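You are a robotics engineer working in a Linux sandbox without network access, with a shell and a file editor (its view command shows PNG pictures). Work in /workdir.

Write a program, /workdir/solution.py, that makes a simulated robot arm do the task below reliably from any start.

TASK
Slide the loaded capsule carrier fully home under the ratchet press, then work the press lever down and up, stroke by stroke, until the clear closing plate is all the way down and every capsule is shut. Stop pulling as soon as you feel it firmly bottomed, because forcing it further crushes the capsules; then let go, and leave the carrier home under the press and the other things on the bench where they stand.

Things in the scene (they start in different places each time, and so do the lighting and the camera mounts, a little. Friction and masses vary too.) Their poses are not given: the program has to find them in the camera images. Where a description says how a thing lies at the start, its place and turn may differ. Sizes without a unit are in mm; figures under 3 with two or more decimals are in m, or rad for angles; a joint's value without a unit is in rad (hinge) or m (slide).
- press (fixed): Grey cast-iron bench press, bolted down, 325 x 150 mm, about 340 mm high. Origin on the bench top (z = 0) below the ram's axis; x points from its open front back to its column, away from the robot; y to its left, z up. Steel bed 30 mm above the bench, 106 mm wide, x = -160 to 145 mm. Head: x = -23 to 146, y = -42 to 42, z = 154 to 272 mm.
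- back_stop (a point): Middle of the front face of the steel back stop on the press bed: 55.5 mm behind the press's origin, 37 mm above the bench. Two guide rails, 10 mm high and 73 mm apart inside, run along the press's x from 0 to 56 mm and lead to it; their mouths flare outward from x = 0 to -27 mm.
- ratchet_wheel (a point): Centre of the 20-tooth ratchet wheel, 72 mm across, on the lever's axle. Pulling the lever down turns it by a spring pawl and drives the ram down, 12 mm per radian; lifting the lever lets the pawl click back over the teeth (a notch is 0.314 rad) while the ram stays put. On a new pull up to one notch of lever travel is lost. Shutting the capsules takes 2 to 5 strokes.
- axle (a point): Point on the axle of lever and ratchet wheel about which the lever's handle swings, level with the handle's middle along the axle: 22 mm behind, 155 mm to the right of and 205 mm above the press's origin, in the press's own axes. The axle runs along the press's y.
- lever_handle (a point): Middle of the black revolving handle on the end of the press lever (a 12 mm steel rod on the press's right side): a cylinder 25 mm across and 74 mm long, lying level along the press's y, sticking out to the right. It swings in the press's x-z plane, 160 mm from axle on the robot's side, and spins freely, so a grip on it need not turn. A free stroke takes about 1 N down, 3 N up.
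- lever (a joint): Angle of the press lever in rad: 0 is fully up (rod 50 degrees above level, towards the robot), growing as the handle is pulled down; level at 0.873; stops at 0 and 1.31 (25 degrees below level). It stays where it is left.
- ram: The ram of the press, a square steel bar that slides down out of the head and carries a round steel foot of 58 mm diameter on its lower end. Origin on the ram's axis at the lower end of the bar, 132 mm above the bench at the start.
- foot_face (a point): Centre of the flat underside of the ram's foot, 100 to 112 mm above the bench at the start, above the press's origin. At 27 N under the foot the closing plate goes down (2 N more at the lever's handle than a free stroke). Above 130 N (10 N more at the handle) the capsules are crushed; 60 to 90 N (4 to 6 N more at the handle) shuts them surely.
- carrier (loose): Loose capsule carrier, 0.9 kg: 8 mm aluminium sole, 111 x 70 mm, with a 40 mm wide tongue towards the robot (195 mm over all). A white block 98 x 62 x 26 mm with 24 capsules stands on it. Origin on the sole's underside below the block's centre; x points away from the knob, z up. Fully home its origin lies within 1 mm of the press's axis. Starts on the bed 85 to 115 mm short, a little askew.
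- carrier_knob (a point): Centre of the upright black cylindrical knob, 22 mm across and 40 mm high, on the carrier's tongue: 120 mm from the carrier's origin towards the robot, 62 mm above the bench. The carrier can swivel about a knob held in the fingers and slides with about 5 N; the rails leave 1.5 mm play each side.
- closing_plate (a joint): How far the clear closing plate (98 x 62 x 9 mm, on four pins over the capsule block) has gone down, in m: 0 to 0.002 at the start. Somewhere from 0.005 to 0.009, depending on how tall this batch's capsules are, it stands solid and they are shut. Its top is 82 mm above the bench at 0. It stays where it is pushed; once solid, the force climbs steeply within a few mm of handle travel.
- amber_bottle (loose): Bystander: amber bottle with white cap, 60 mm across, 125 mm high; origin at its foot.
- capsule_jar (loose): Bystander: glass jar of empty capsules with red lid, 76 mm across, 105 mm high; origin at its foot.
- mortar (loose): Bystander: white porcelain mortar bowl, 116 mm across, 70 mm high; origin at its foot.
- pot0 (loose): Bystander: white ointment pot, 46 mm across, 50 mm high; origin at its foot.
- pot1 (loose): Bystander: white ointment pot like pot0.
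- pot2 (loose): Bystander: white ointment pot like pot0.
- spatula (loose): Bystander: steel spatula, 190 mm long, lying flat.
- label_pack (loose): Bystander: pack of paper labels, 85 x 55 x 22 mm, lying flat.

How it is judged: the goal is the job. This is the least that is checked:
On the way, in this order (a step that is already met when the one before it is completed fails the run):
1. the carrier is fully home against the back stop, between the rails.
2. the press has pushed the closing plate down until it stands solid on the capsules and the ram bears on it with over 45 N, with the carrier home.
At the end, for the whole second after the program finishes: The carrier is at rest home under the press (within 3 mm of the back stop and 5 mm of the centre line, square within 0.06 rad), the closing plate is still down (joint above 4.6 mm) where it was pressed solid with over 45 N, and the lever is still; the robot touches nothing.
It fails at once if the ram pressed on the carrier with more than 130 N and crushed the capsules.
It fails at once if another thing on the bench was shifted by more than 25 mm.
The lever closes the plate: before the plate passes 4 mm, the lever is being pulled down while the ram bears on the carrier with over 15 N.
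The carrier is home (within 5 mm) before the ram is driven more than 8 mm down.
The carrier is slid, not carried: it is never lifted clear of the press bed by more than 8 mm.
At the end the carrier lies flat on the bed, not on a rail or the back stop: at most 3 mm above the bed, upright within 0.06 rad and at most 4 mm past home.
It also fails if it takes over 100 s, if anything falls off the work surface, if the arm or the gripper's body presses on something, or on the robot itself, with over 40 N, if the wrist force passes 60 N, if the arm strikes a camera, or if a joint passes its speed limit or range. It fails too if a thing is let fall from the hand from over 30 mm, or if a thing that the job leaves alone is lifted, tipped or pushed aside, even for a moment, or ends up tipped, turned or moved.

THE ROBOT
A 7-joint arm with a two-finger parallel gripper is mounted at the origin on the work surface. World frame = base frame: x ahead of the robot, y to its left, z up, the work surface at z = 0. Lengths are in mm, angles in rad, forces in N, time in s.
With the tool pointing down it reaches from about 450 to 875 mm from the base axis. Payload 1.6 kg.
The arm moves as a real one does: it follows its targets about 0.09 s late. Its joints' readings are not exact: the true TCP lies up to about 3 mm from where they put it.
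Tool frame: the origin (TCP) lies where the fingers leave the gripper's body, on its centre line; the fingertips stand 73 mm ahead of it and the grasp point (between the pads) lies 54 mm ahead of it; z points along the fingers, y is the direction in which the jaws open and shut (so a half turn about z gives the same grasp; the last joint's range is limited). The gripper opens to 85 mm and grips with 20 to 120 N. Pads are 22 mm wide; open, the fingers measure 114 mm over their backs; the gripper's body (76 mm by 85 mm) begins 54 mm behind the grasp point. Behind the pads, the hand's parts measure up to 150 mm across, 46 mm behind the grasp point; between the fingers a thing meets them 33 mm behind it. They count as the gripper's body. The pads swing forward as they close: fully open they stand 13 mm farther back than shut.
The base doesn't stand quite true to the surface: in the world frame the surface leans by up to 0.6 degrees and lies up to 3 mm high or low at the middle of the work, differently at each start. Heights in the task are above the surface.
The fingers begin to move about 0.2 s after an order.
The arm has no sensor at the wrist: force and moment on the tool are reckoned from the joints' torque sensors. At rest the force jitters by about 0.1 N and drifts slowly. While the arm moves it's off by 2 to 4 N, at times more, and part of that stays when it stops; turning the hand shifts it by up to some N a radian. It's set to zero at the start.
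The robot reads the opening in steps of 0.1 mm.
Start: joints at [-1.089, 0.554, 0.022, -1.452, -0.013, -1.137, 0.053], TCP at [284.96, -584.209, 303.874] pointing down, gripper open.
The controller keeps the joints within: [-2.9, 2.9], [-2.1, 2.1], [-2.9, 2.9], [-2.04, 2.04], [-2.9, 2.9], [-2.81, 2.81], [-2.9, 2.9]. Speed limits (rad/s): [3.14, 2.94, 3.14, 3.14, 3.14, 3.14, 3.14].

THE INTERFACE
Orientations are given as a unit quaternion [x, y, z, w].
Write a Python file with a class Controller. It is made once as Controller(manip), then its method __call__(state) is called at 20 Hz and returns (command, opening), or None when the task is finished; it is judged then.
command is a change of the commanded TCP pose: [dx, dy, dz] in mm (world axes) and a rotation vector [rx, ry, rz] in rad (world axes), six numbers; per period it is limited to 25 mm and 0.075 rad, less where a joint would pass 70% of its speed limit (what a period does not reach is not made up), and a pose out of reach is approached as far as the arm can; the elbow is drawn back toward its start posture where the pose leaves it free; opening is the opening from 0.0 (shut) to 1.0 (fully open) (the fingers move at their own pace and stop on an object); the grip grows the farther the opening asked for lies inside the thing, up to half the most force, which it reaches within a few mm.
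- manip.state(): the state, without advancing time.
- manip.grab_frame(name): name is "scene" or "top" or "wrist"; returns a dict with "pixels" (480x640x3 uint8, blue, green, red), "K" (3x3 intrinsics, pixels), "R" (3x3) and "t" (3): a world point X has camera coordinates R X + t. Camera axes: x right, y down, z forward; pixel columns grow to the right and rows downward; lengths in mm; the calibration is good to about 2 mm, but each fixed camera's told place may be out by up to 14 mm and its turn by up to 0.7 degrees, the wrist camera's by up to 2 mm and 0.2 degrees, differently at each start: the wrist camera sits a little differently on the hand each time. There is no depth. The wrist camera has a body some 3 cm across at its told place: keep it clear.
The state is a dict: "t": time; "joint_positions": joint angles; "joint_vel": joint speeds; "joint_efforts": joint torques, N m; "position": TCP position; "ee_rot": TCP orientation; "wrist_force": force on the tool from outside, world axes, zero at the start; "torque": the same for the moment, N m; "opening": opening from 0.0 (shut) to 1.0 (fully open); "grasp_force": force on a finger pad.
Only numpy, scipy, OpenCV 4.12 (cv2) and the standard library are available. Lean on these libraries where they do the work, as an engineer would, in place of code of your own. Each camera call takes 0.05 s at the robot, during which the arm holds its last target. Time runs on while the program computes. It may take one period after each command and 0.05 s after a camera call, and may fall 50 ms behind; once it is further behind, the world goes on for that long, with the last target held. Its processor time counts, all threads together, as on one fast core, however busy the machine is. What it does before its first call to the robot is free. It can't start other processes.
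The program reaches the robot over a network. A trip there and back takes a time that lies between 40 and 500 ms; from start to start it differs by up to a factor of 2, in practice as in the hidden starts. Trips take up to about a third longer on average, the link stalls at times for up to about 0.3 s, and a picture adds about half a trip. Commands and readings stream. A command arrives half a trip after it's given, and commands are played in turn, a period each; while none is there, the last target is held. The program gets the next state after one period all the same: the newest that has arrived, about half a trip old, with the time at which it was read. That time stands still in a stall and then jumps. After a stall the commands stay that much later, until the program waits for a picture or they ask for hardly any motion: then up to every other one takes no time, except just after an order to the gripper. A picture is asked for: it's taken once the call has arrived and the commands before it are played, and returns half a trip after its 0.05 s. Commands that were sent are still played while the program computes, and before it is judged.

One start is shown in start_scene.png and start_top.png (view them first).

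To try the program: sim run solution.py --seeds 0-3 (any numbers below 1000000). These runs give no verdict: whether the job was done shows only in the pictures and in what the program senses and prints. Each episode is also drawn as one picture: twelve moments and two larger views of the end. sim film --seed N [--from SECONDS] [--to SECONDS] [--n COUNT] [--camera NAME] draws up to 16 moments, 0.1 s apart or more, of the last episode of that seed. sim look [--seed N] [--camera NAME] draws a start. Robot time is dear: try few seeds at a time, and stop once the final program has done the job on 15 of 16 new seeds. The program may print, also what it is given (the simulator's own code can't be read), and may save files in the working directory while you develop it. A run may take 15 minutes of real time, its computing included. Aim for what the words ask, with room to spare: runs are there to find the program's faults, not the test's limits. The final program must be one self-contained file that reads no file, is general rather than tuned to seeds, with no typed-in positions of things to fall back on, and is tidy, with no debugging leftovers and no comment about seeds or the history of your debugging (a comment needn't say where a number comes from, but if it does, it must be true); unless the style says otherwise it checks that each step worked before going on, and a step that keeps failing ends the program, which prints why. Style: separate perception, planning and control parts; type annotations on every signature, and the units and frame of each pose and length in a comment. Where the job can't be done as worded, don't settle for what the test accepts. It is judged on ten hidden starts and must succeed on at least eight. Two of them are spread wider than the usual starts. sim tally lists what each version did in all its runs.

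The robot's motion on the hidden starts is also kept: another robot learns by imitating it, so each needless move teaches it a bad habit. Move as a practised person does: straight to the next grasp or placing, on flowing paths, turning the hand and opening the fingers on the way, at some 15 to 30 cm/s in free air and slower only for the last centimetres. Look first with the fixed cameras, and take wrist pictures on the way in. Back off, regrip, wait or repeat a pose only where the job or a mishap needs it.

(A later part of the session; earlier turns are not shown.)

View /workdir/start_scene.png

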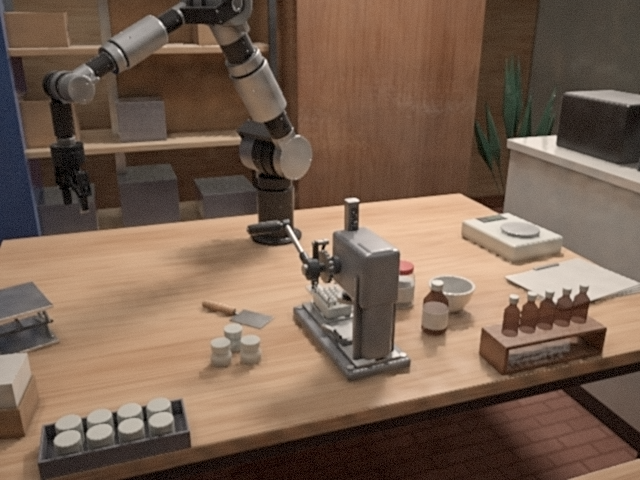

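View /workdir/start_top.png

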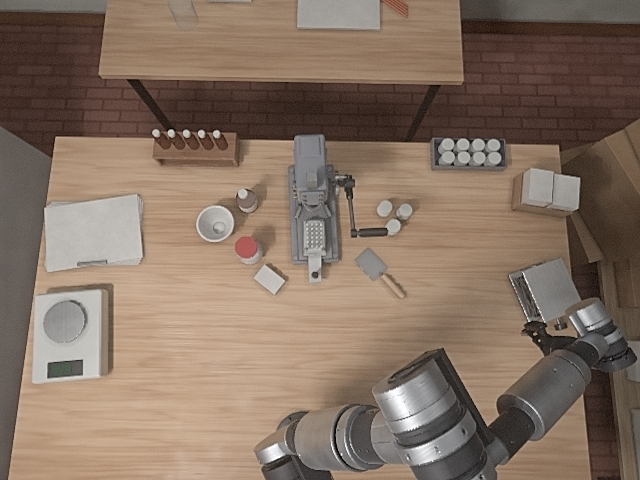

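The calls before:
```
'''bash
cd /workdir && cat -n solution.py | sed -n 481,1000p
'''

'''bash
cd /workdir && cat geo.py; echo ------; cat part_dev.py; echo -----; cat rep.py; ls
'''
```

```text
   481	        """Point (mm, world), yaw and lean (rad)."""
   482	        return np.r_[self.point, self.yaw, self.lean]
   483	
   484	    @property
   485	    def rotation(self) -> Rotation:
   486	        """Tool frame to world."""
   487	        return Rotation.from_rotvec(np.r_[self.lean, 0.0]) * Rotation.from_euler("xz", [np.pi, self.yaw])
   488	
   489	    def behind(self, distance: float) -> Array:
   490	        """The point (mm, world) on the hand's axis at a distance (mm) behind the grasp point."""
   491	        return self.point - self.rotation.apply([0.0, 0.0, distance])
   492	
   493	    def raised(self, height: float) -> Pose:
   494	        """The same pose higher by a height (mm, world z)."""
   495	        return replace(self, point=self.point + [0.0, 0.0, height])
   496	
   497	
   498	def bearing(point: Array) -> float:
   499	    """Heading (rad, world) of a point (mm, world) from the robot's base."""
   500	    return float(np.arctan2(point[1], point[0]))
   501	
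   502	
   503	def reachable(point: Array, yaw: float, towards: float, ahead: float = 0.0) -> Pose:
   504	    """The pose at a yaw (rad) that has a point (mm, world) `ahead` mm in front of its grasp point.
   505	
   506	    Close to the base the elbow can't fold enough, so the wrist leans out along the heading
   507	    `towards` (rad, world) as far as it must.
   508	    """
   509	    def leaning(angle: float) -> Pose:
   510	        pose = Pose(point, yaw, angle * np.array([-np.sin(towards), np.cos(towards)]))
   511	        return replace(pose, point=pose.behind(ahead))
   512	
   513	    def room(angle: float) -> float:
   514	        return float(np.linalg.norm(leaning(angle).behind(WRIST_BEHIND) - SHOULDER)) - FOLDED_REACH
   515	
   516	    if room(0.0) >= 0:
   517	        return leaning(0.0)
   518	    if room(0.7) < 0:
   519	        raise StepFailed("the press stands too close to the robot's base")
   520	    return leaning(brentq(room, 0.0, 0.7, xtol=1e-4))
   521	
   522	
   523	def timed(path: Array, speeds: Array) -> list[Pose]:
   524	    """One pose per period along a dense path of pose values, from rest to rest.
   525	
   526	    `speeds` (mm/s) caps the speed at each sample; turning counts as travel at the ratio of the top speeds.
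   527	    """
   528	    change = np.diff(path, axis=0)
   529	    steps = np.maximum(np.linalg.norm(change[:, :3], axis=1),
   530	                       np.linalg.norm(change[:, 3:], axis=1) * AIR_SPEED / TURN_SPEED) + 1e-6     # mm
   531	    covered = np.r_[0.0, np.cumsum(steps)]
   532	    caps = np.r_[0.0, speeds[1:-1], 0.0]
   533	    speed = np.sqrt(np.min(caps ** 2 + 2 * ACCELERATION * np.abs(covered[:, None] - covered), axis=1))
   534	    times = np.r_[0.0, np.cumsum(2 * steps / (speed[1:] + speed[:-1]))]
   535	    ticks = np.linspace(0.0, times[-1], int(np.ceil(times[-1] / PERIOD)) + 1)[1:]
   536	    return [Pose.of(row) for row in np.column_stack([np.interp(ticks, times, v) for v in path.T])]
   537	
   538	
   539	def curve(guides: Sequence[Pose], speed: float = AIR_SPEED, slow_end: float = 0.0,
   540	          slow_speed: float = NEAR_SPEED) -> list[Pose]:
   541	    """A flowing move from the first pose to the last that rounds off the poses between them.
   542	
   543	    Speeds are in mm/s; the last `slow_end` mm are covered at the slow one.
   544	    """
   545	    degree = min(2, len(guides) - 1)
   546	    knots = np.r_[[0.0] * degree, np.linspace(0.0, 1.0, len(guides) - degree + 1), [1.0] * degree]
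   547	    path = BSpline(knots, [guide.values for guide in guides], degree)(np.linspace(0.0, 1.0, 200))
   548	    near = np.linalg.norm(path[:, :3] - path[-1, :3], axis=1) < slow_end
   549	    return timed(path, np.where(near, slow_speed, speed))
   550	
   551	
   552	def stroke_speed(speed: float, left: float, top: float) -> float:
   553	    """The handle's next speed (mm/s) after `speed`, tending to `top`, so as to stop within `left` mm."""
   554	    change, left = STROKE_ACCELERATION * PERIOD, max(left, 0.0)
   555	    braking = np.sqrt(2 * STROKE_ACCELERATION * left + change ** 2 / 4) - change / 2
   556	    return float(min(np.clip(top, speed - change, speed + change), braking, left / PERIOD))
   557	
   558	
   559	def knob_pose(carrier_origin: Array, yaw: float, above: float = 0.0) -> Pose:
   560	    """The pinch at a yaw (rad) on the carrier (mm, world), or `above` mm over it; leans about the jaws' axis."""
   561	    return reachable(carrier_origin + [0.0, 0.0, PINCH_HEIGHT + above], yaw, yaw + np.pi, PINCH_AHEAD)
   562	
   563	
   564	def handle_pose(point: Array, press: Frame) -> Pose:
   565	    """The grip on the handle at a point (mm, world), with a lean that serves the whole stroke."""
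   566	    yaw = press.yaw - np.pi / 2
   567	    stroke = [reachable(press.to_world(handle_centre(angle)), yaw, press.yaw)
   568	              for angle in np.linspace(LEVER_LEVEL, LEVER_STOP, 3)]
   569	    return Pose(point, yaw, max((pose.lean for pose in stroke), key=np.linalg.norm))
   570	
   571	
   572	def plan_carrier_look(start: Pose, press: Frame) -> list[Pose]:
   573	    """Round the front of the lever to above the knob, with the carrier and the press's base in view."""
   574	    above, beside = press.to_world([-235.0, -25.0, 270.0]), press.to_world([-280.0, -200.0, 300.0])  # mm, world
   575	    look = reachable(above, bearing(above) - 2.1, bearing(above))
   576	    return curve([start, reachable(beside, (start.yaw + 3 * look.yaw) / 4, bearing(beside)), look])
   577	
   578	
   579	def plan_knob_grasp(start: Pose, carrier: Frame) -> list[Pose]:
   580	    """Over the knob and down onto it."""
   581	    yaw = bearing(carrier.origin) + CAMERA_ASTERN
   582	    grasp = knob_pose(carrier.origin, yaw)
   583	    over = knob_pose(carrier.origin, (start.yaw + yaw) / 2, start.point[2] - grasp.point[2] - 55.0)
   584	    return curve([start, over, grasp.raised(50.0), grasp], slow_end=20.0)
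   585	
   586	
   587	def plan_slide(grasp: Pose, carrier: Frame, press: Frame) -> list[Pose]:
   588	    """Square the carrier up before the rails and slide it on to just past home, righting the hand."""
   589	    first, last = press.from_world(carrier.origin)[0], KNOB_HOME[0] + SEAT_BEYOND     # mm, press x
   590	    yaw = grasp.yaw + press.yaw - carrier.yaw
   591	    guides = [knob_pose(press.to_world([x, 0.0, 0.0]), yaw) for x in np.linspace(first, last, 8)[1:]]
   592	    return curve([grasp, *guides], SLIDE_SPEED, SEAT_BEFORE + SEAT_BEYOND, SEAT_SPEED)
   593	
   594	
   595	def lever_look_pose(press: Frame, lever_angle: float) -> Pose:
   596	    """Above the lever (at an angle in rad), with its handle, the press's base and the knob in view."""
   597	    point = press.to_world([-150.0, -65.0, max(handle_centre(lever_angle)[2], 250.0) + 60.0])     # mm, world
   598	    return reachable(point, press.yaw - 2.15, bearing(point))
   599	
   600	
   601	def plan_lever_look(start: Pose, press: Frame, lever_angle: float) -> list[Pose]:
   602	    """Up off the knob, clear of the lever (at an angle in rad), and towards its handle."""
   603	    look = lever_look_pose(press, lever_angle)
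   604	    height = press.from_world(look.point)[2] - 25.0     # mm, press z
   605	    rise = replace(look, point=press.to_world([-145.0, 0.0, height]), yaw=(start.yaw + look.yaw) / 2)
   606	    return curve([start, start.raised(70.0), rise, look])
   607	
   608	
   609	def plan_handle_grasp(start: Pose, handle: Array, press: Frame) -> list[Pose]:
   610	    """Over the rod and down onto the handle's middle (mm, world)."""
   611	    grasp = handle_pose(handle, press)
   612	    return curve([start, grasp.raised(65.0), grasp], slow_end=15.0)
   613	
   614	
   615	# ======================================================================================
   616	# Control
   617	# ======================================================================================
   618	
   619	Command = tuple[Array, float]           # change of the TCP's pose (mm and rad, world) and opening (0 to 1)
   620	Steps = Generator[Command, None, Any]   # one command per period, then the step's result
   621	Seen = TypeVar("Seen")
   622	
   623	ATTEMPTS = 3
   624	STRIKE_FORCE = 28.0         # N of unexpected force on the hand at which a move is given up
   625	JAM_FORCE = 12.0            # N above the sliding force: the carrier has caught on something
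   626	SEAT_FORCE = 5.0            # N above the sliding force: the carrier is against the back stop
   627	HOME_TOLERANCE = 4.0        # mm by which the wrist camera may see the knob short of home
   628	FINGER_CLEARANCE = 14.0     # mm between each pad and the thing, as the hand comes down over it
   629	KNOB_SQUEEZE = 0.9          # mm: a light grip, in which the knob slips as the hand rights itself
   630	HANDLE_SQUEEZE = 3.0        # mm: a firm grip
   631	LETTING_GO = 0.3            # s from the order to open until the pads are off
   632	
   633	STROKE_END = LEVER_STOP - 0.07      # rad, where a pull ends
   634	STROKE_RESERVE = 0.035      # rad by which a pull goes on while the load is rising
   635	LIFT_NOTCHES = 3            # the most that fit between the lever's stops
   636	PAWL_DROP = 0.07            # rad lifted beyond the last notch, for the pawl to fall in
   637	FIRST_PULL_SPEED = 110.0    # mm/s, while the arc is being learnt
   638	STROKE_SPEED = 160.0        # mm/s
   639	SEARCH_LEAD = 17.0          # mm of travel ordered but not yet felt, while feeling for the plate
   640	CREEP_LEAD = 2.3            # mm of the same, while the plate may be solid
   641	SOLID_RISE = 2.3            # N above the moving plate's load at which the plate seems solid
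   642	FIRM_RISE = 3.0             # N above it at which the plate is firmly down: 67 N under the foot
   643	SHUT_RISE = 3.4             # N above it that the pull aims for: 72 N under the foot
   644	
   645	
   646	class Arm:
   647	    """Streams poses and finger openings to the robot and keeps its latest reading."""
   648	
   649	    def __init__(self, manip: Any, state: dict[str, Any]) -> None:
   650	        self.manip = manip
   651	        self.state = state
   652	        self.opening = FULL_OPENING     # mm, as ordered
   653	        heading = bearing(Rotation.from_quat(state["ee_rot"]).apply([1.0, 0.0, 0.0]))
   654	        self.pose = Pose(self.point, heading)   # as ordered
   655	        self.idle_force = self.force    # N, world: read with an empty hand just before the last grasp
   656	
   657	    @property
   658	    def point(self) -> Array:
   659	        """The grasp point as read (mm, world)."""
   660	        return self.state["position"] + Rotation.from_quat(self.state["ee_rot"]).apply([0.0, 0.0, GRASP_AHEAD])
   661	
   662	    @property
   663	    def force(self) -> Array:
   664	        """Force on the hand as read (N, world)."""
   665	        return np.asarray(self.state["wrist_force"])
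   666	
   667	    @property
   668	    def gripping(self) -> bool:
   669	        """Whether the pads are read to press on something."""
   670	        return self.state["grasp_force"] > 4.0
   671	
   672	    def holds(self, width: float) -> bool:
   673	        """Whether the pads press on a thing of about this width (mm)."""
   674	        return self.gripping and abs(self.state["opening"] * FULL_OPENING - width) < 4.0
   675	
   676	    def see(self, camera: str, read: Callable[[View], Seen]) -> Seen:
   677	        """What `read` makes of a camera's picture; takes another if it can't make it out."""
   678	        for _ in range(ATTEMPTS - 1):
   679	            try:
   680	                return read(self.view(camera))
   681	            except StepFailed as failure:
   682	                print(f"Looking again: {failure}.")
   683	        return read(self.view(camera))
   684	
   685	    def view(self, camera: str) -> View:
   686	        """A new picture from a camera."""
   687	        return View(self.manip.grab_frame(camera), FINGERS if camera == "wrist" else None)
   688	
   689	    def step(self, pose: Pose) -> Steps:
   690	        """Order a pose for one period."""
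   691	        shift = pose.behind(GRASP_AHEAD) - self.pose.behind(GRASP_AHEAD)
   692	        turn = (pose.rotation * self.pose.rotation.inv()).as_rotvec()
   693	        self.pose = pose
   694	        yield np.r_[shift, turn], self.opening / FULL_OPENING
   695	
   696	    def follow(self, poses: Sequence[Pose]) -> Steps:
   697	        """Move through free air, one pose per period."""
   698	        for pose in poses:
   699	            yield from self.step(pose)
   700	            if not self.gripping and np.linalg.norm(self.force - self.idle_force) > STRIKE_FORCE:
   701	                raise StepFailed("the hand struck something")
   702	
   703	    def grasp(self, approach: Sequence[Pose], width: float, squeeze: float) -> Steps:
   704	        """Close on a thing of a width (mm), by `squeeze` mm more, as the approach ends; returns whether held."""
   705	        self.opening = width + 2 * FINGER_CLEARANCE
   706	        yield from self.follow(approach[:-3])
   707	        self.opening = width - squeeze
   708	        forces = []
   709	        for pose in [*approach[-3:], approach[-1], approach[-1]]:
   710	            yield from self.step(pose)
   711	            forces.append(self.force)
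   712	        self.idle_force = np.mean(forces, axis=0)
   713	        firm = 0
   714	        for _ in range(round(2.0 / PERIOD)):
   715	            firm = firm + 1 if self.holds(width) else 0
   716	            if firm >= 2:
   717	                return True
   718	            yield from self.step(self.pose)
   719	        return False
   720	
   721	    def release(self, opening: float, ease: Array) -> Steps:
   722	        """Open to a width (mm), taking up `ease` (mm, world) so that the arm doesn't spring as it comes free."""
   723	        self.opening = opening
   724	        start = self.pose
   725	        for share in np.minimum(1.0, np.linspace(0.0, 2.0, round(LETTING_GO / PERIOD) + 1)[1:]):
   726	            yield from self.step(replace(start, point=start.point + share * ease))
   727	
   728	
   729	class Lag:
   730	    """How far the readings of the lever trail the orders, through the link and the servos."""
   731	
   732	    def __init__(self) -> None:
   733	        self.orders: deque[float] = deque([0.0], maxlen=30)     # mm along the arc ordered so far, per period
   734	        self.lead = 0.0                                         # mm, as last noted
   735	        self.delays: list[int] = []                             # periods from an order to its reading
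   736	        self.offsets: deque[float] = deque(maxlen=12)           # mm of lead not explained by the delay
   737	
   738	    def note(self, step: float, lead: float) -> None:
   739	        """Take in the step just ordered and the lead of all orders over the reading (both mm along the arc)."""
   740	        self.orders.append(self.orders[-1] + step)
   741	        since = self.orders[-1] - np.array(self.orders)[::-1]   # mm ordered in the last 0, 1, 2... periods
   742	        read_step, self.lead = step - (lead - self.lead), lead
   743	        if abs(step) > 4.0 and read_step * np.sign(step) > 3.0:
   744	            self.delays.append(int(np.argmax(np.abs(since) >= abs(lead) - abs(step) / 2)))
   745	        under_way = since[min(round(self.delay / PERIOD), len(since) - 1)]
   746	        if 0.0 <= under_way < 2 * CREEP_LEAD and np.all(np.diff(since[:12]) >= 0):
   747	            self.offsets.append(lead - under_way)
   748	
   749	    @property
   750	    def delay(self) -> float:
   751	        """Time (s) from an order to its reading, when the link has not stalled."""
   752	        return PERIOD * float(np.percentile(self.delays, 15)) if self.delays else 0.5
   753	
   754	    @property
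   755	    def offset(self) -> float:
   756	        """Lead (mm along the arc) that remains at rest, from sag and strain of the arm."""
   757	        return min(self.offsets, default=0.0)
   758	
   759	
   760	class Lever:
   761	    """Works the gripped lever along its arc until the closing plate is felt to be firmly down."""
   762	
   763	    def __init__(self, arm: Arm, press: Frame, angle: float) -> None:
   764	        """The lever stands at about `angle` (rad)."""
   765	        self.arm = arm
   766	        self.grip = arm.point           # mm, world
   767	        self.arc = Arc(press, self.grip, angle)
   768	        self.feel = PlateFeel()
   769	        self.lag = Lag()
   770	        self.give = np.zeros(3)         # mm, world: shift of the orders that keeps strain off the axle
   771	        self.notches = 0                # taken by the lifts ordered so far
   772	        self.read_notches = 0           # taken by the lifts that the readings have come to
   773	        self.read_point = self.grip     # mm, world
   774	
   775	    @property
   776	    def ordered_angle(self) -> float:
   777	        """The lever's angle as ordered (rad)."""
   778	        return self.arc.polar(self.arm.pose.point - self.give)[0]
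   779	
   780	    @property
   781	    def read_angle(self) -> float:
   782	        """The lever's angle as read (rad)."""
   783	        return self.arc.polar(self.read_point)[0]
   784	
   785	    def travel(self, angle: float, notches: int) -> float:
   786	        """Travel (mm, as in PlateFeel) at a lever angle (rad) after lifting over so many notches."""
   787	        return (angle - self.arc.polar(self.grip)[0] + notches * NOTCH) * LEVER_RADIUS
   788	
   789	    def sense(self) -> None:
   790	        """Take in the arm's latest reading."""
   791	        if not self.arm.holds(HANDLE_WIDTH):
   792	            raise StepFailed("the lever's handle slipped from the fingers")
   793	        force = self.arm.force - self.arm.idle_force
   794	        if np.linalg.norm(force) > STRIKE_FORCE:
   795	            raise StepFailed("the lever is stuck")
   796	        self.arc.learn(self.arm.point)
   797	        before, self.read_point = self.read_angle, self.arm.point
   798	        angle = self.read_angle
   799	        if angle < before - 0.01:
   800	            self.read_notches = self.notches
   801	        elif angle > before:
   802	            load = float(force @ self.arc.outward(angle - np.pi / 2))
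   803	            self.feel.add(self.travel(angle, self.read_notches), angle, load)
   804	        strain = force @ self.arc.outward(angle)    # N
   805	        self.give += 0.008 * (strain - np.clip(strain, -2.0, 2.0)) * self.arc.outward(angle)
   806	
   807	    def move(self, speed: float) -> Steps:
   808	        """Go along the arc for one period at a speed (mm/s, positive down)."""
   809	        angle, radius = self.arc.polar(self.arm.pose.point - self.give)
   810	        angle += speed * PERIOD / LEVER_RADIUS
   811	        radius += float(np.clip(LEVER_RADIUS - radius, -0.4, 0.4))
   812	        yield from self.arm.step(replace(self.arm.pose, point=self.arc.point(angle, radius) + self.give))
   813	        self.sense()
   814	        self.lag.note(speed * PERIOD, (self.ordered_angle - self.read_angle) * LEVER_RADIUS)
   815	
   816	    def settle(self) -> Steps:
   817	        """Hold until the readings have caught up with the orders."""
   818	        still = 0
   819	        for tick in range(round(2.0 / PERIOD)):
   820	            time, angle = self.arm.state["t"], self.read_angle
   821	            yield from self.move(0.0)
   822	            if self.arm.state["t"] > time:
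   823	                still = still + 1 if abs(self.read_angle - angle) * LEVER_RADIUS < 0.1 else 0
   824	            if still >= 2 and tick * PERIOD >= self.lag.delay:
   825	                return
   826	
   827	    def lift(self) -> Steps:
   828	        """Lift the lever so that the pawl takes new teeth."""
   829	        goal = self.ordered_angle - LIFT_NOTCHES * NOTCH - PAWL_DROP    # rad
   830	        self.notches += LIFT_NOTCHES
   831	        speed = 0.0
   832	        while (left := (self.ordered_angle - goal) * LEVER_RADIUS) > 0.3:
   833	            speed = stroke_speed(speed, left, STROKE_SPEED)
   834	            yield from self.move(-speed)
   835	
   836	    def pull_speed(self, speed: float, ordered: float, end: float) -> float:
   837	        """Next speed (mm/s) after `speed`, at the travel ordered so far on a pull to `end` (both mm)."""
   838	        feel, delay = self.feel, self.lag.delay
   839	        if ordered > TRAVEL_TO_SOLID - 2 * SEARCH_LEAD:
   840	            top = SEARCH_LEAD / delay
   841	        else:
   842	            top = STROKE_SPEED if self.notches else FIRST_PULL_SPEED
   843	        brisk = stroke_speed(speed, min(end, max(feel.clear, feel.deepest - 3.0)) - ordered, top)
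   844	        # Beyond that, order no more than would shut the capsules were the plate solid from the last reading on.
   845	        unfelt = ordered - self.lag.offset - max(feel.deepest, feel.clear)      # mm
   846	        room = (SHUT_RISE - feel.rise) / SOLID_STIFFNESS - unfelt               # mm
   847	        return max(brisk, min(CREEP_LEAD / delay, 0.6 * room / PERIOD))
   848	
   849	    def bear_down(self) -> Steps:
   850	        """Stop and feel the load, and top it up if the plate seems solid; returns whether it is firmly down."""
   851	        yield from self.settle()
   852	        while SOLID_RISE < self.feel.rise < FIRM_RISE and self.ordered_angle < STROKE_END + STROKE_RESERVE:
   853	            nudge = (SHUT_RISE - self.feel.rise) / SOLID_STIFFNESS      # mm
   854	            for _ in range(2):
   855	                yield from self.move(nudge / (2 * PERIOD))
   856	            yield from self.settle()
   857	        return self.feel.rise >= FIRM_RISE
   858	
   859	    def pull(self) -> Steps:
   860	        """Pull one stroke, or part of one; returns whether the plate is firmly down."""
   861	        feel, speed = self.feel, 0.0
   862	        while True:
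   863	            ordered, end = self.travel(self.ordered_angle, self.notches), self.travel(STROKE_END, self.notches)
   864	            at_end = ordered > end - 0.3
   865	            if (at_end and end > feel.clear) or (feel.rise > SOLID_RISE and ordered > feel.deepest - 1.0):
   866	                if (yield from self.bear_down()):
   867	                    return True
   868	                speed, ordered = 0.0, self.travel(self.ordered_angle, self.notches)
   869	            if at_end:
   870	                return False
   871	            speed = self.pull_speed(speed, ordered, end)
   872	            yield from self.move(speed)
   873	
   874	    def shut_capsules(self) -> Steps:
   875	        """Pull and lift, stroke by stroke, until the plate is firmly down."""
   876	        while not (yield from self.pull()):
   877	            if self.feel.deepest > TRAVEL_MOST + 30.0:
   878	                raise StepFailed("the closing plate was never felt to bottom")
   879	            yield from self.lift()
   880	
   881	
   882	def slide_carrier(arm: Arm, carrier: Frame, press: Frame) -> Steps:
   883	    """Pinch the knob, push until the carrier stops, and let go; returns whether it met the back stop."""
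   884	    seated = False
   885	    forward = press.axes[:, 0]
   886	    if (yield from arm.grasp(plan_knob_grasp(arm.pose, carrier), KNOB_WIDTH, KNOB_SQUEEZE)):
   887	        start, pushes = arm.point, []
   888	        for pose in plan_slide(arm.pose, carrier, press):
   889	            yield from arm.step(pose)
   890	            if (arm.point - start) @ forward > 1.0:
   891	                pushes.append(-arm.force @ forward)
   892	            near_home = press.from_world(arm.point)[0] > KNOB_HOME[0] - SEAT_BEFORE - 2.0
   893	            if len(pushes) > 4 and min(pushes[-2:]) > np.median(pushes) + (SEAT_FORCE if near_home else JAM_FORCE):
   894	                seated = near_home
   895	                break
   896	    strain = max(0.0, (arm.pose.point - arm.point) @ forward - 1.5)     # mm
   897	    yield from arm.release(FULL_OPENING, -strain * forward)
   898	    return seated
   899	
   900	
   901	def do_job(arm: Arm) -> Steps:
   902	    """The whole job, from the first look to letting go of the lever."""
   903	    def read_carrier(view: View) -> tuple[Frame, Frame, View]:
   904	        seen = locate_press(view, press, angle)
   905	        return seen, locate_carrier(view, seen, seated), view
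   906	
   907	    seated = False
   908	    press, angle = arm.see("top", survey)
   909	    yield from arm.follow(plan_carrier_look(arm.pose, press))
   910	    press, carrier, view = arm.see("wrist", read_carrier)
   911	
   912	    for _ in range(ATTEMPTS):
   913	        seated = yield from slide_carrier(arm, carrier, press)
   914	        yield from arm.follow(plan_lever_look(arm.pose, press, angle))
   915	        press, carrier, view = arm.see("wrist", read_carrier)
   916	        short = KNOB_HOME[0] - press.from_world(carrier.origin)[0]      # mm
   917	        if short < (HOME_TOLERANCE if seated else HOME_TOLERANCE / 2):
   918	            break
   919	        print(f"The carrier is {short:.0f} mm short of home.")
   920	    else:
   921	        raise StepFailed("the carrier would not go home")
   922	
   923	    for _ in range(ATTEMPTS):
   924	        handle, angle = locate_lever(view, press, angle)
   925	        if (yield from arm.grasp(plan_handle_grasp(arm.pose, handle, press), HANDLE_WIDTH, HANDLE_SQUEEZE)):
   926	            break
   927	        print("The fingers missed the lever's handle.")
   928	        yield from arm.release(FULL_OPENING, np.zeros(3))
   929	        yield from arm.follow(curve([arm.pose, arm.pose.raised(65.0), lever_look_pose(press, angle)]))
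   930	        view = arm.view("wrist")
   931	    else:
   932	        raise StepFailed("the lever's handle could not be gripped")
   933	
   934	    lever = Lever(arm, press, angle)
   935	    yield from lever.shut_capsules()
   936	    yield from arm.release(HANDLE_WIDTH + 2 * FINGER_CLEARANCE, np.zeros(3))
   937	    yield from arm.follow(curve([arm.pose, arm.pose.raised(60.0)]))
   938	    if arm.holds(HANDLE_WIDTH):
   939	        raise StepFailed("the fingers did not let go of the lever")
   940	    print(f"Done: the plate bottomed on stroke {lever.notches // LIFT_NOTCHES + 1}.")
   941	
   942	
   943	class Controller:
   944	    """Runs the job one period at a time."""
   945	
   946	    def __init__(self, manip: Any) -> None:
   947	        self.arm = Arm(manip, manip.state())
   948	        self.job = do_job(self.arm)
   949	
   950	    def __call__(self, state: dict[str, Any]) -> Optional[Command]:
   951	        self.arm.state = state
   952	        try:
   953	            return next(self.job, None)
   954	        except StepFailed as failure:
   955	            print(f"Stopped: {failure}.")
   956	            return None
```

```text
from solution import *
r=np.random.default_rng(0);np.set_printoptions(precision=2,suppress=True,linewidth=200)
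def hand(p,op):  # spheres: tool x,y,z (from grasp point), radius
    w=op/2
    S=[(0,0,-z,43) for z in range(95,260,25)]+[(0,0,-290,60),(79,21,-123,24)]+[(0,s*(w+7),8,13) for s in(1,-1)]+[(0,s*(w+12),-15,15) for s in(1,-1)]+[(0,s*(min(w+17,57)),-48,18) for s in(1,-1)]
    S=np.array(S,float);return p.rotation.apply(S[:,:3])+p.point,S[:,3]
def dbox(X,lo,hi): return np.linalg.norm(np.maximum(0,np.maximum(np.array(lo)-X,X-np.array(hi))),axis=1)
def dseg(X,a,b):
    t=np.clip((X-a)@(b-a)/((b-a)@(b-a)),0,1);return np.linalg.norm(X-a-t[:,None]*(b-a),axis=1)
def clear(p,op,P,q,handle=True):
    X,R=hand(p,op);X=P.from_world(X);h=handle_centre(q);e=h+[0,50,0]
    d=[dbox(X,(-28,-42,154),(146,42,272)),dbox(X,(-12,-12,132),(12,12,342)),dseg(X,AXLE+[0,50,0],e)-6,dseg(X,e+[0,-2,0],e+[0,2,0])-13,dbox(X,(-16,-125,167),(60,-42,250)),dbox(X,(-29,-29,100),(29,29,130))]
    if handle:d.append(dseg(X,h+[0,-30,0],h+[0,37,0])-12.5)
    return (np.min(d,0)-R).min()
res={}
for i in range(500):
    P=Frame(np.array([r.uniform(590,740),r.uniform(-200,200),0]),r.uniform(-.33,.33));q=r.uniform(0,.8)
    Pt=Frame(P.origin+np.r_[r.uniform(-22,22,2),0],P.yaw+r.uniform(-.02,.02));C=Frame(P.to_world([r.uniform(-242,-200),r.uniform(-16,16),0]),P.yaw+r.uniform(-.1,.1))
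    s=Pose(np.array([285,-584,250.]),-1.117)
    try:
        a=plan_carrier_look(s,Pt);b=plan_knob_grasp(a[-1],C);c=plan_slide(b[-1],C,P);c=[x for x in c if P.from_world(x.point)[0]<-116];d=plan_lever_look(c[-1],P,q);e=plan_handle_grasp(d[-1],P.to_world(handle_centre(q)),P)
        b2=plan_knob_grasp(d[-1],Frame(P.to_world([r.uniform(-200,-124),0,0]),P.yaw))
    except StepFailed as x: print(x,P.values);continue
    st=[replace(e[-1],point=P.to_world(handle_centre(k))) for k in np.linspace(0,1.28,14)]
    for n,L,op in (('look',a,85),('knob',b,50),('slide',c,22),('up',d,85),('handle',e,53),('reknob',b2,50),('stroke',st,25)):
        reach=min(np.linalg.norm(x.behind(290)-SHOULDER) for x in L)
        cl=min(clear(x,op,P,q,n!='handle') for x in L) if n!='stroke' else min(clear(x,op,P,k,False) for x,k in zip(L,np.linspace(0,1.28,14)))
        q7=max(bearing(x.behind(290))-x.yaw for x in L)
        res.setdefault(n,[]).append((reach,cl,q7,max(np.linalg.norm(x.lean) for x in L),*P.values[[0,1,3]],q))
for n,R in res.items():
    R=np.array(R);print(n,'reach',np.percentile(R[:,0],[0,5]),'clear',np.percentile(R[:,1],[0,5]),R[R[:,1].argmin(),4:],'q7 %.2f lean %.2f'%(R[:,2].max(),R[:,3].max()))
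------

import pickle,time,os
np.set_printoptions(precision=2,suppress=True)
_G={}
class _Tap:
    def __init__(s,m): s.m=m; s.fr=[]
    def grab_frame(s,n):
        f=s.m.grab_frame(n); s.fr.append(dict(f,name=n)); return f
    def state(s): return s.m.state()
_li=Lever.__init__
def _init(s,arm,press,angle): _li(s,arm,press,angle); _G.update(lv=s,press=press,q=angle)
Lever.__init__=_init
_lc=locate_carrier
def locate_carrier(v,p,seated):
    c=_lc(v,p,seated); print('press',p.values,'carrier',p.from_world(c.origin)[:2],'%.3f'%(c.yaw-p.yaw),seated); _G['press']=p; return c
_Base=Controller
class Controller(_Base):
    def __init__(s,m):
        s.tap=_Tap(m); super().__init__(s.tap); s.L=[]; s.fn='/workdir/data/n_%d_%d'%(time.time()*1000,os.getpid())
    def __call__(s,st):
        try: r=super().__call__(st)
        except Exception:
            import traceback; print(traceback.format_exc()); r=None
        lv=_G.get('lv')
        if st['t']>70: r=None
        s.L.append(dict(st,cmd=s.arm.pose.values,op=s.arm.opening,lv=None if lv is None else (lv.ordered_angle,lv.read_angle,lv.feel.deepest,lv.feel.clear,lv.feel.rise,lv.lag.offset,lv.lag.delay,lv.notches,*lv.arc.centre)))
        if r is None or np.linalg.norm(st['wrist_force'])>40:
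            ex=lv.feel.extra() if lv is not None and lv.feel.deepest>250 else None
            pickle.dump(dict(L=s.L,fr=s.tap.fr,press=_G['press'].values if 'press' in _G else None,extra=ex,idle=s.arm.idle_force),open(s.fn+'.pkl','wb'))
        if r is None and lv is not None: print(s.fn[14:],'q0 %.3f/%.3f'%(_G['q'],lv.arc.polar(lv.grip)[0]),'deepest %.0f clear %.0f rise %.1f delay %.2f off %.1f'%(lv.feel.deepest,lv.feel.clear,lv.feel.rise,lv.lag.delay,lv.lag.offset))
        return r
-----
import sys
from an import plot,gp,pickle,glob,np,cv2
from solution import Frame,lever_outward
fs=sorted(glob.glob('data/n_*.pkl'))[-int(sys.argv[1]):];A=[];B=[]
for fn in fs:
    D=pickle.load(open(fn,'rb'));L=D['L'];t=np.array([s['t'] for s in L]);C=np.array([s['cmd'][:3] for s in L]);G=np.array([gp(s) for s in L]);F=np.array([s['wrist_force'] for s in L])
    v=np.r_[0,np.linalg.norm(np.diff(C,axis=0),axis=1)/.05];Q=np.array([s['joint_positions'] for s in L])
    A.append(((fn[7:20]+' speed/10, |F|, grip/5',0,32),[(t,v/10),(t,np.linalg.norm(F,axis=1)),(t,np.array([s['grasp_force'] for s in L])/5)]))
    if D['extra'] is not None:
        w,e=D['extra'];V=np.array([s['lv'] for s in L if s['lv'] is not None]);m=w>200
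        lv=e[(w>w[-1]-22)&(w<w[-1]-5)].mean();k=w>w[-1]-22
        best=min((np.sum((e[k]-lv-1.2*np.maximum(0,w[k]-x))**2),x) for x in np.arange(w[-1]-9,w[-1],.1))[1]
        lvr=np.array([s['lv'] is not None for s in L])
        print(fn[7:20],'plate load %.1f, end load %.1f, past solid %.1f mm -> foot %.0f N by load, %.0f N by travel; clear-to-solid %.0f mm; slow %.1f s; lever at %.1f s; q4 %.3f q7 %.2f'%(lv,e[-1],w[-1]-best,27+13.33*(e[-2:].mean()-lv),27+16*(w[-1]-best),best-V[-1,3],((v<14)&lvr).sum()*.05,t[lvr][0],Q[:,3].min(),Q[:,6].max()))
        B.append(((fn[7:20]+' extra load vs travel',-3,8),[(w[m],e[m]),([V[-1,3]]*2,[-3,8]),([200,560],[0,0])]))
h=max(150,1500//len(fs));plot(A,'s.png',h=min(h,350));plot(B,'t.png',h=min(h,350))
a2.py
a3.py
a4.py
a5.py
a6.py
a7.py
a8.py
a9.py
an.py
c0.py
data
dbg.py
exp.py
geo.py
k2.py
kin.py
mc.py
part_ctl.py
part_dev.py
part_exp.py
part_perc.py
part_plan.py
pics
probe.py
probe2.py
rep.py
s.png
solution.py
start_scene.png
start_top.png
t.png
tp.py
tp2.py
tp3.py
tp4.py
tri.py
u.png
v.py
```

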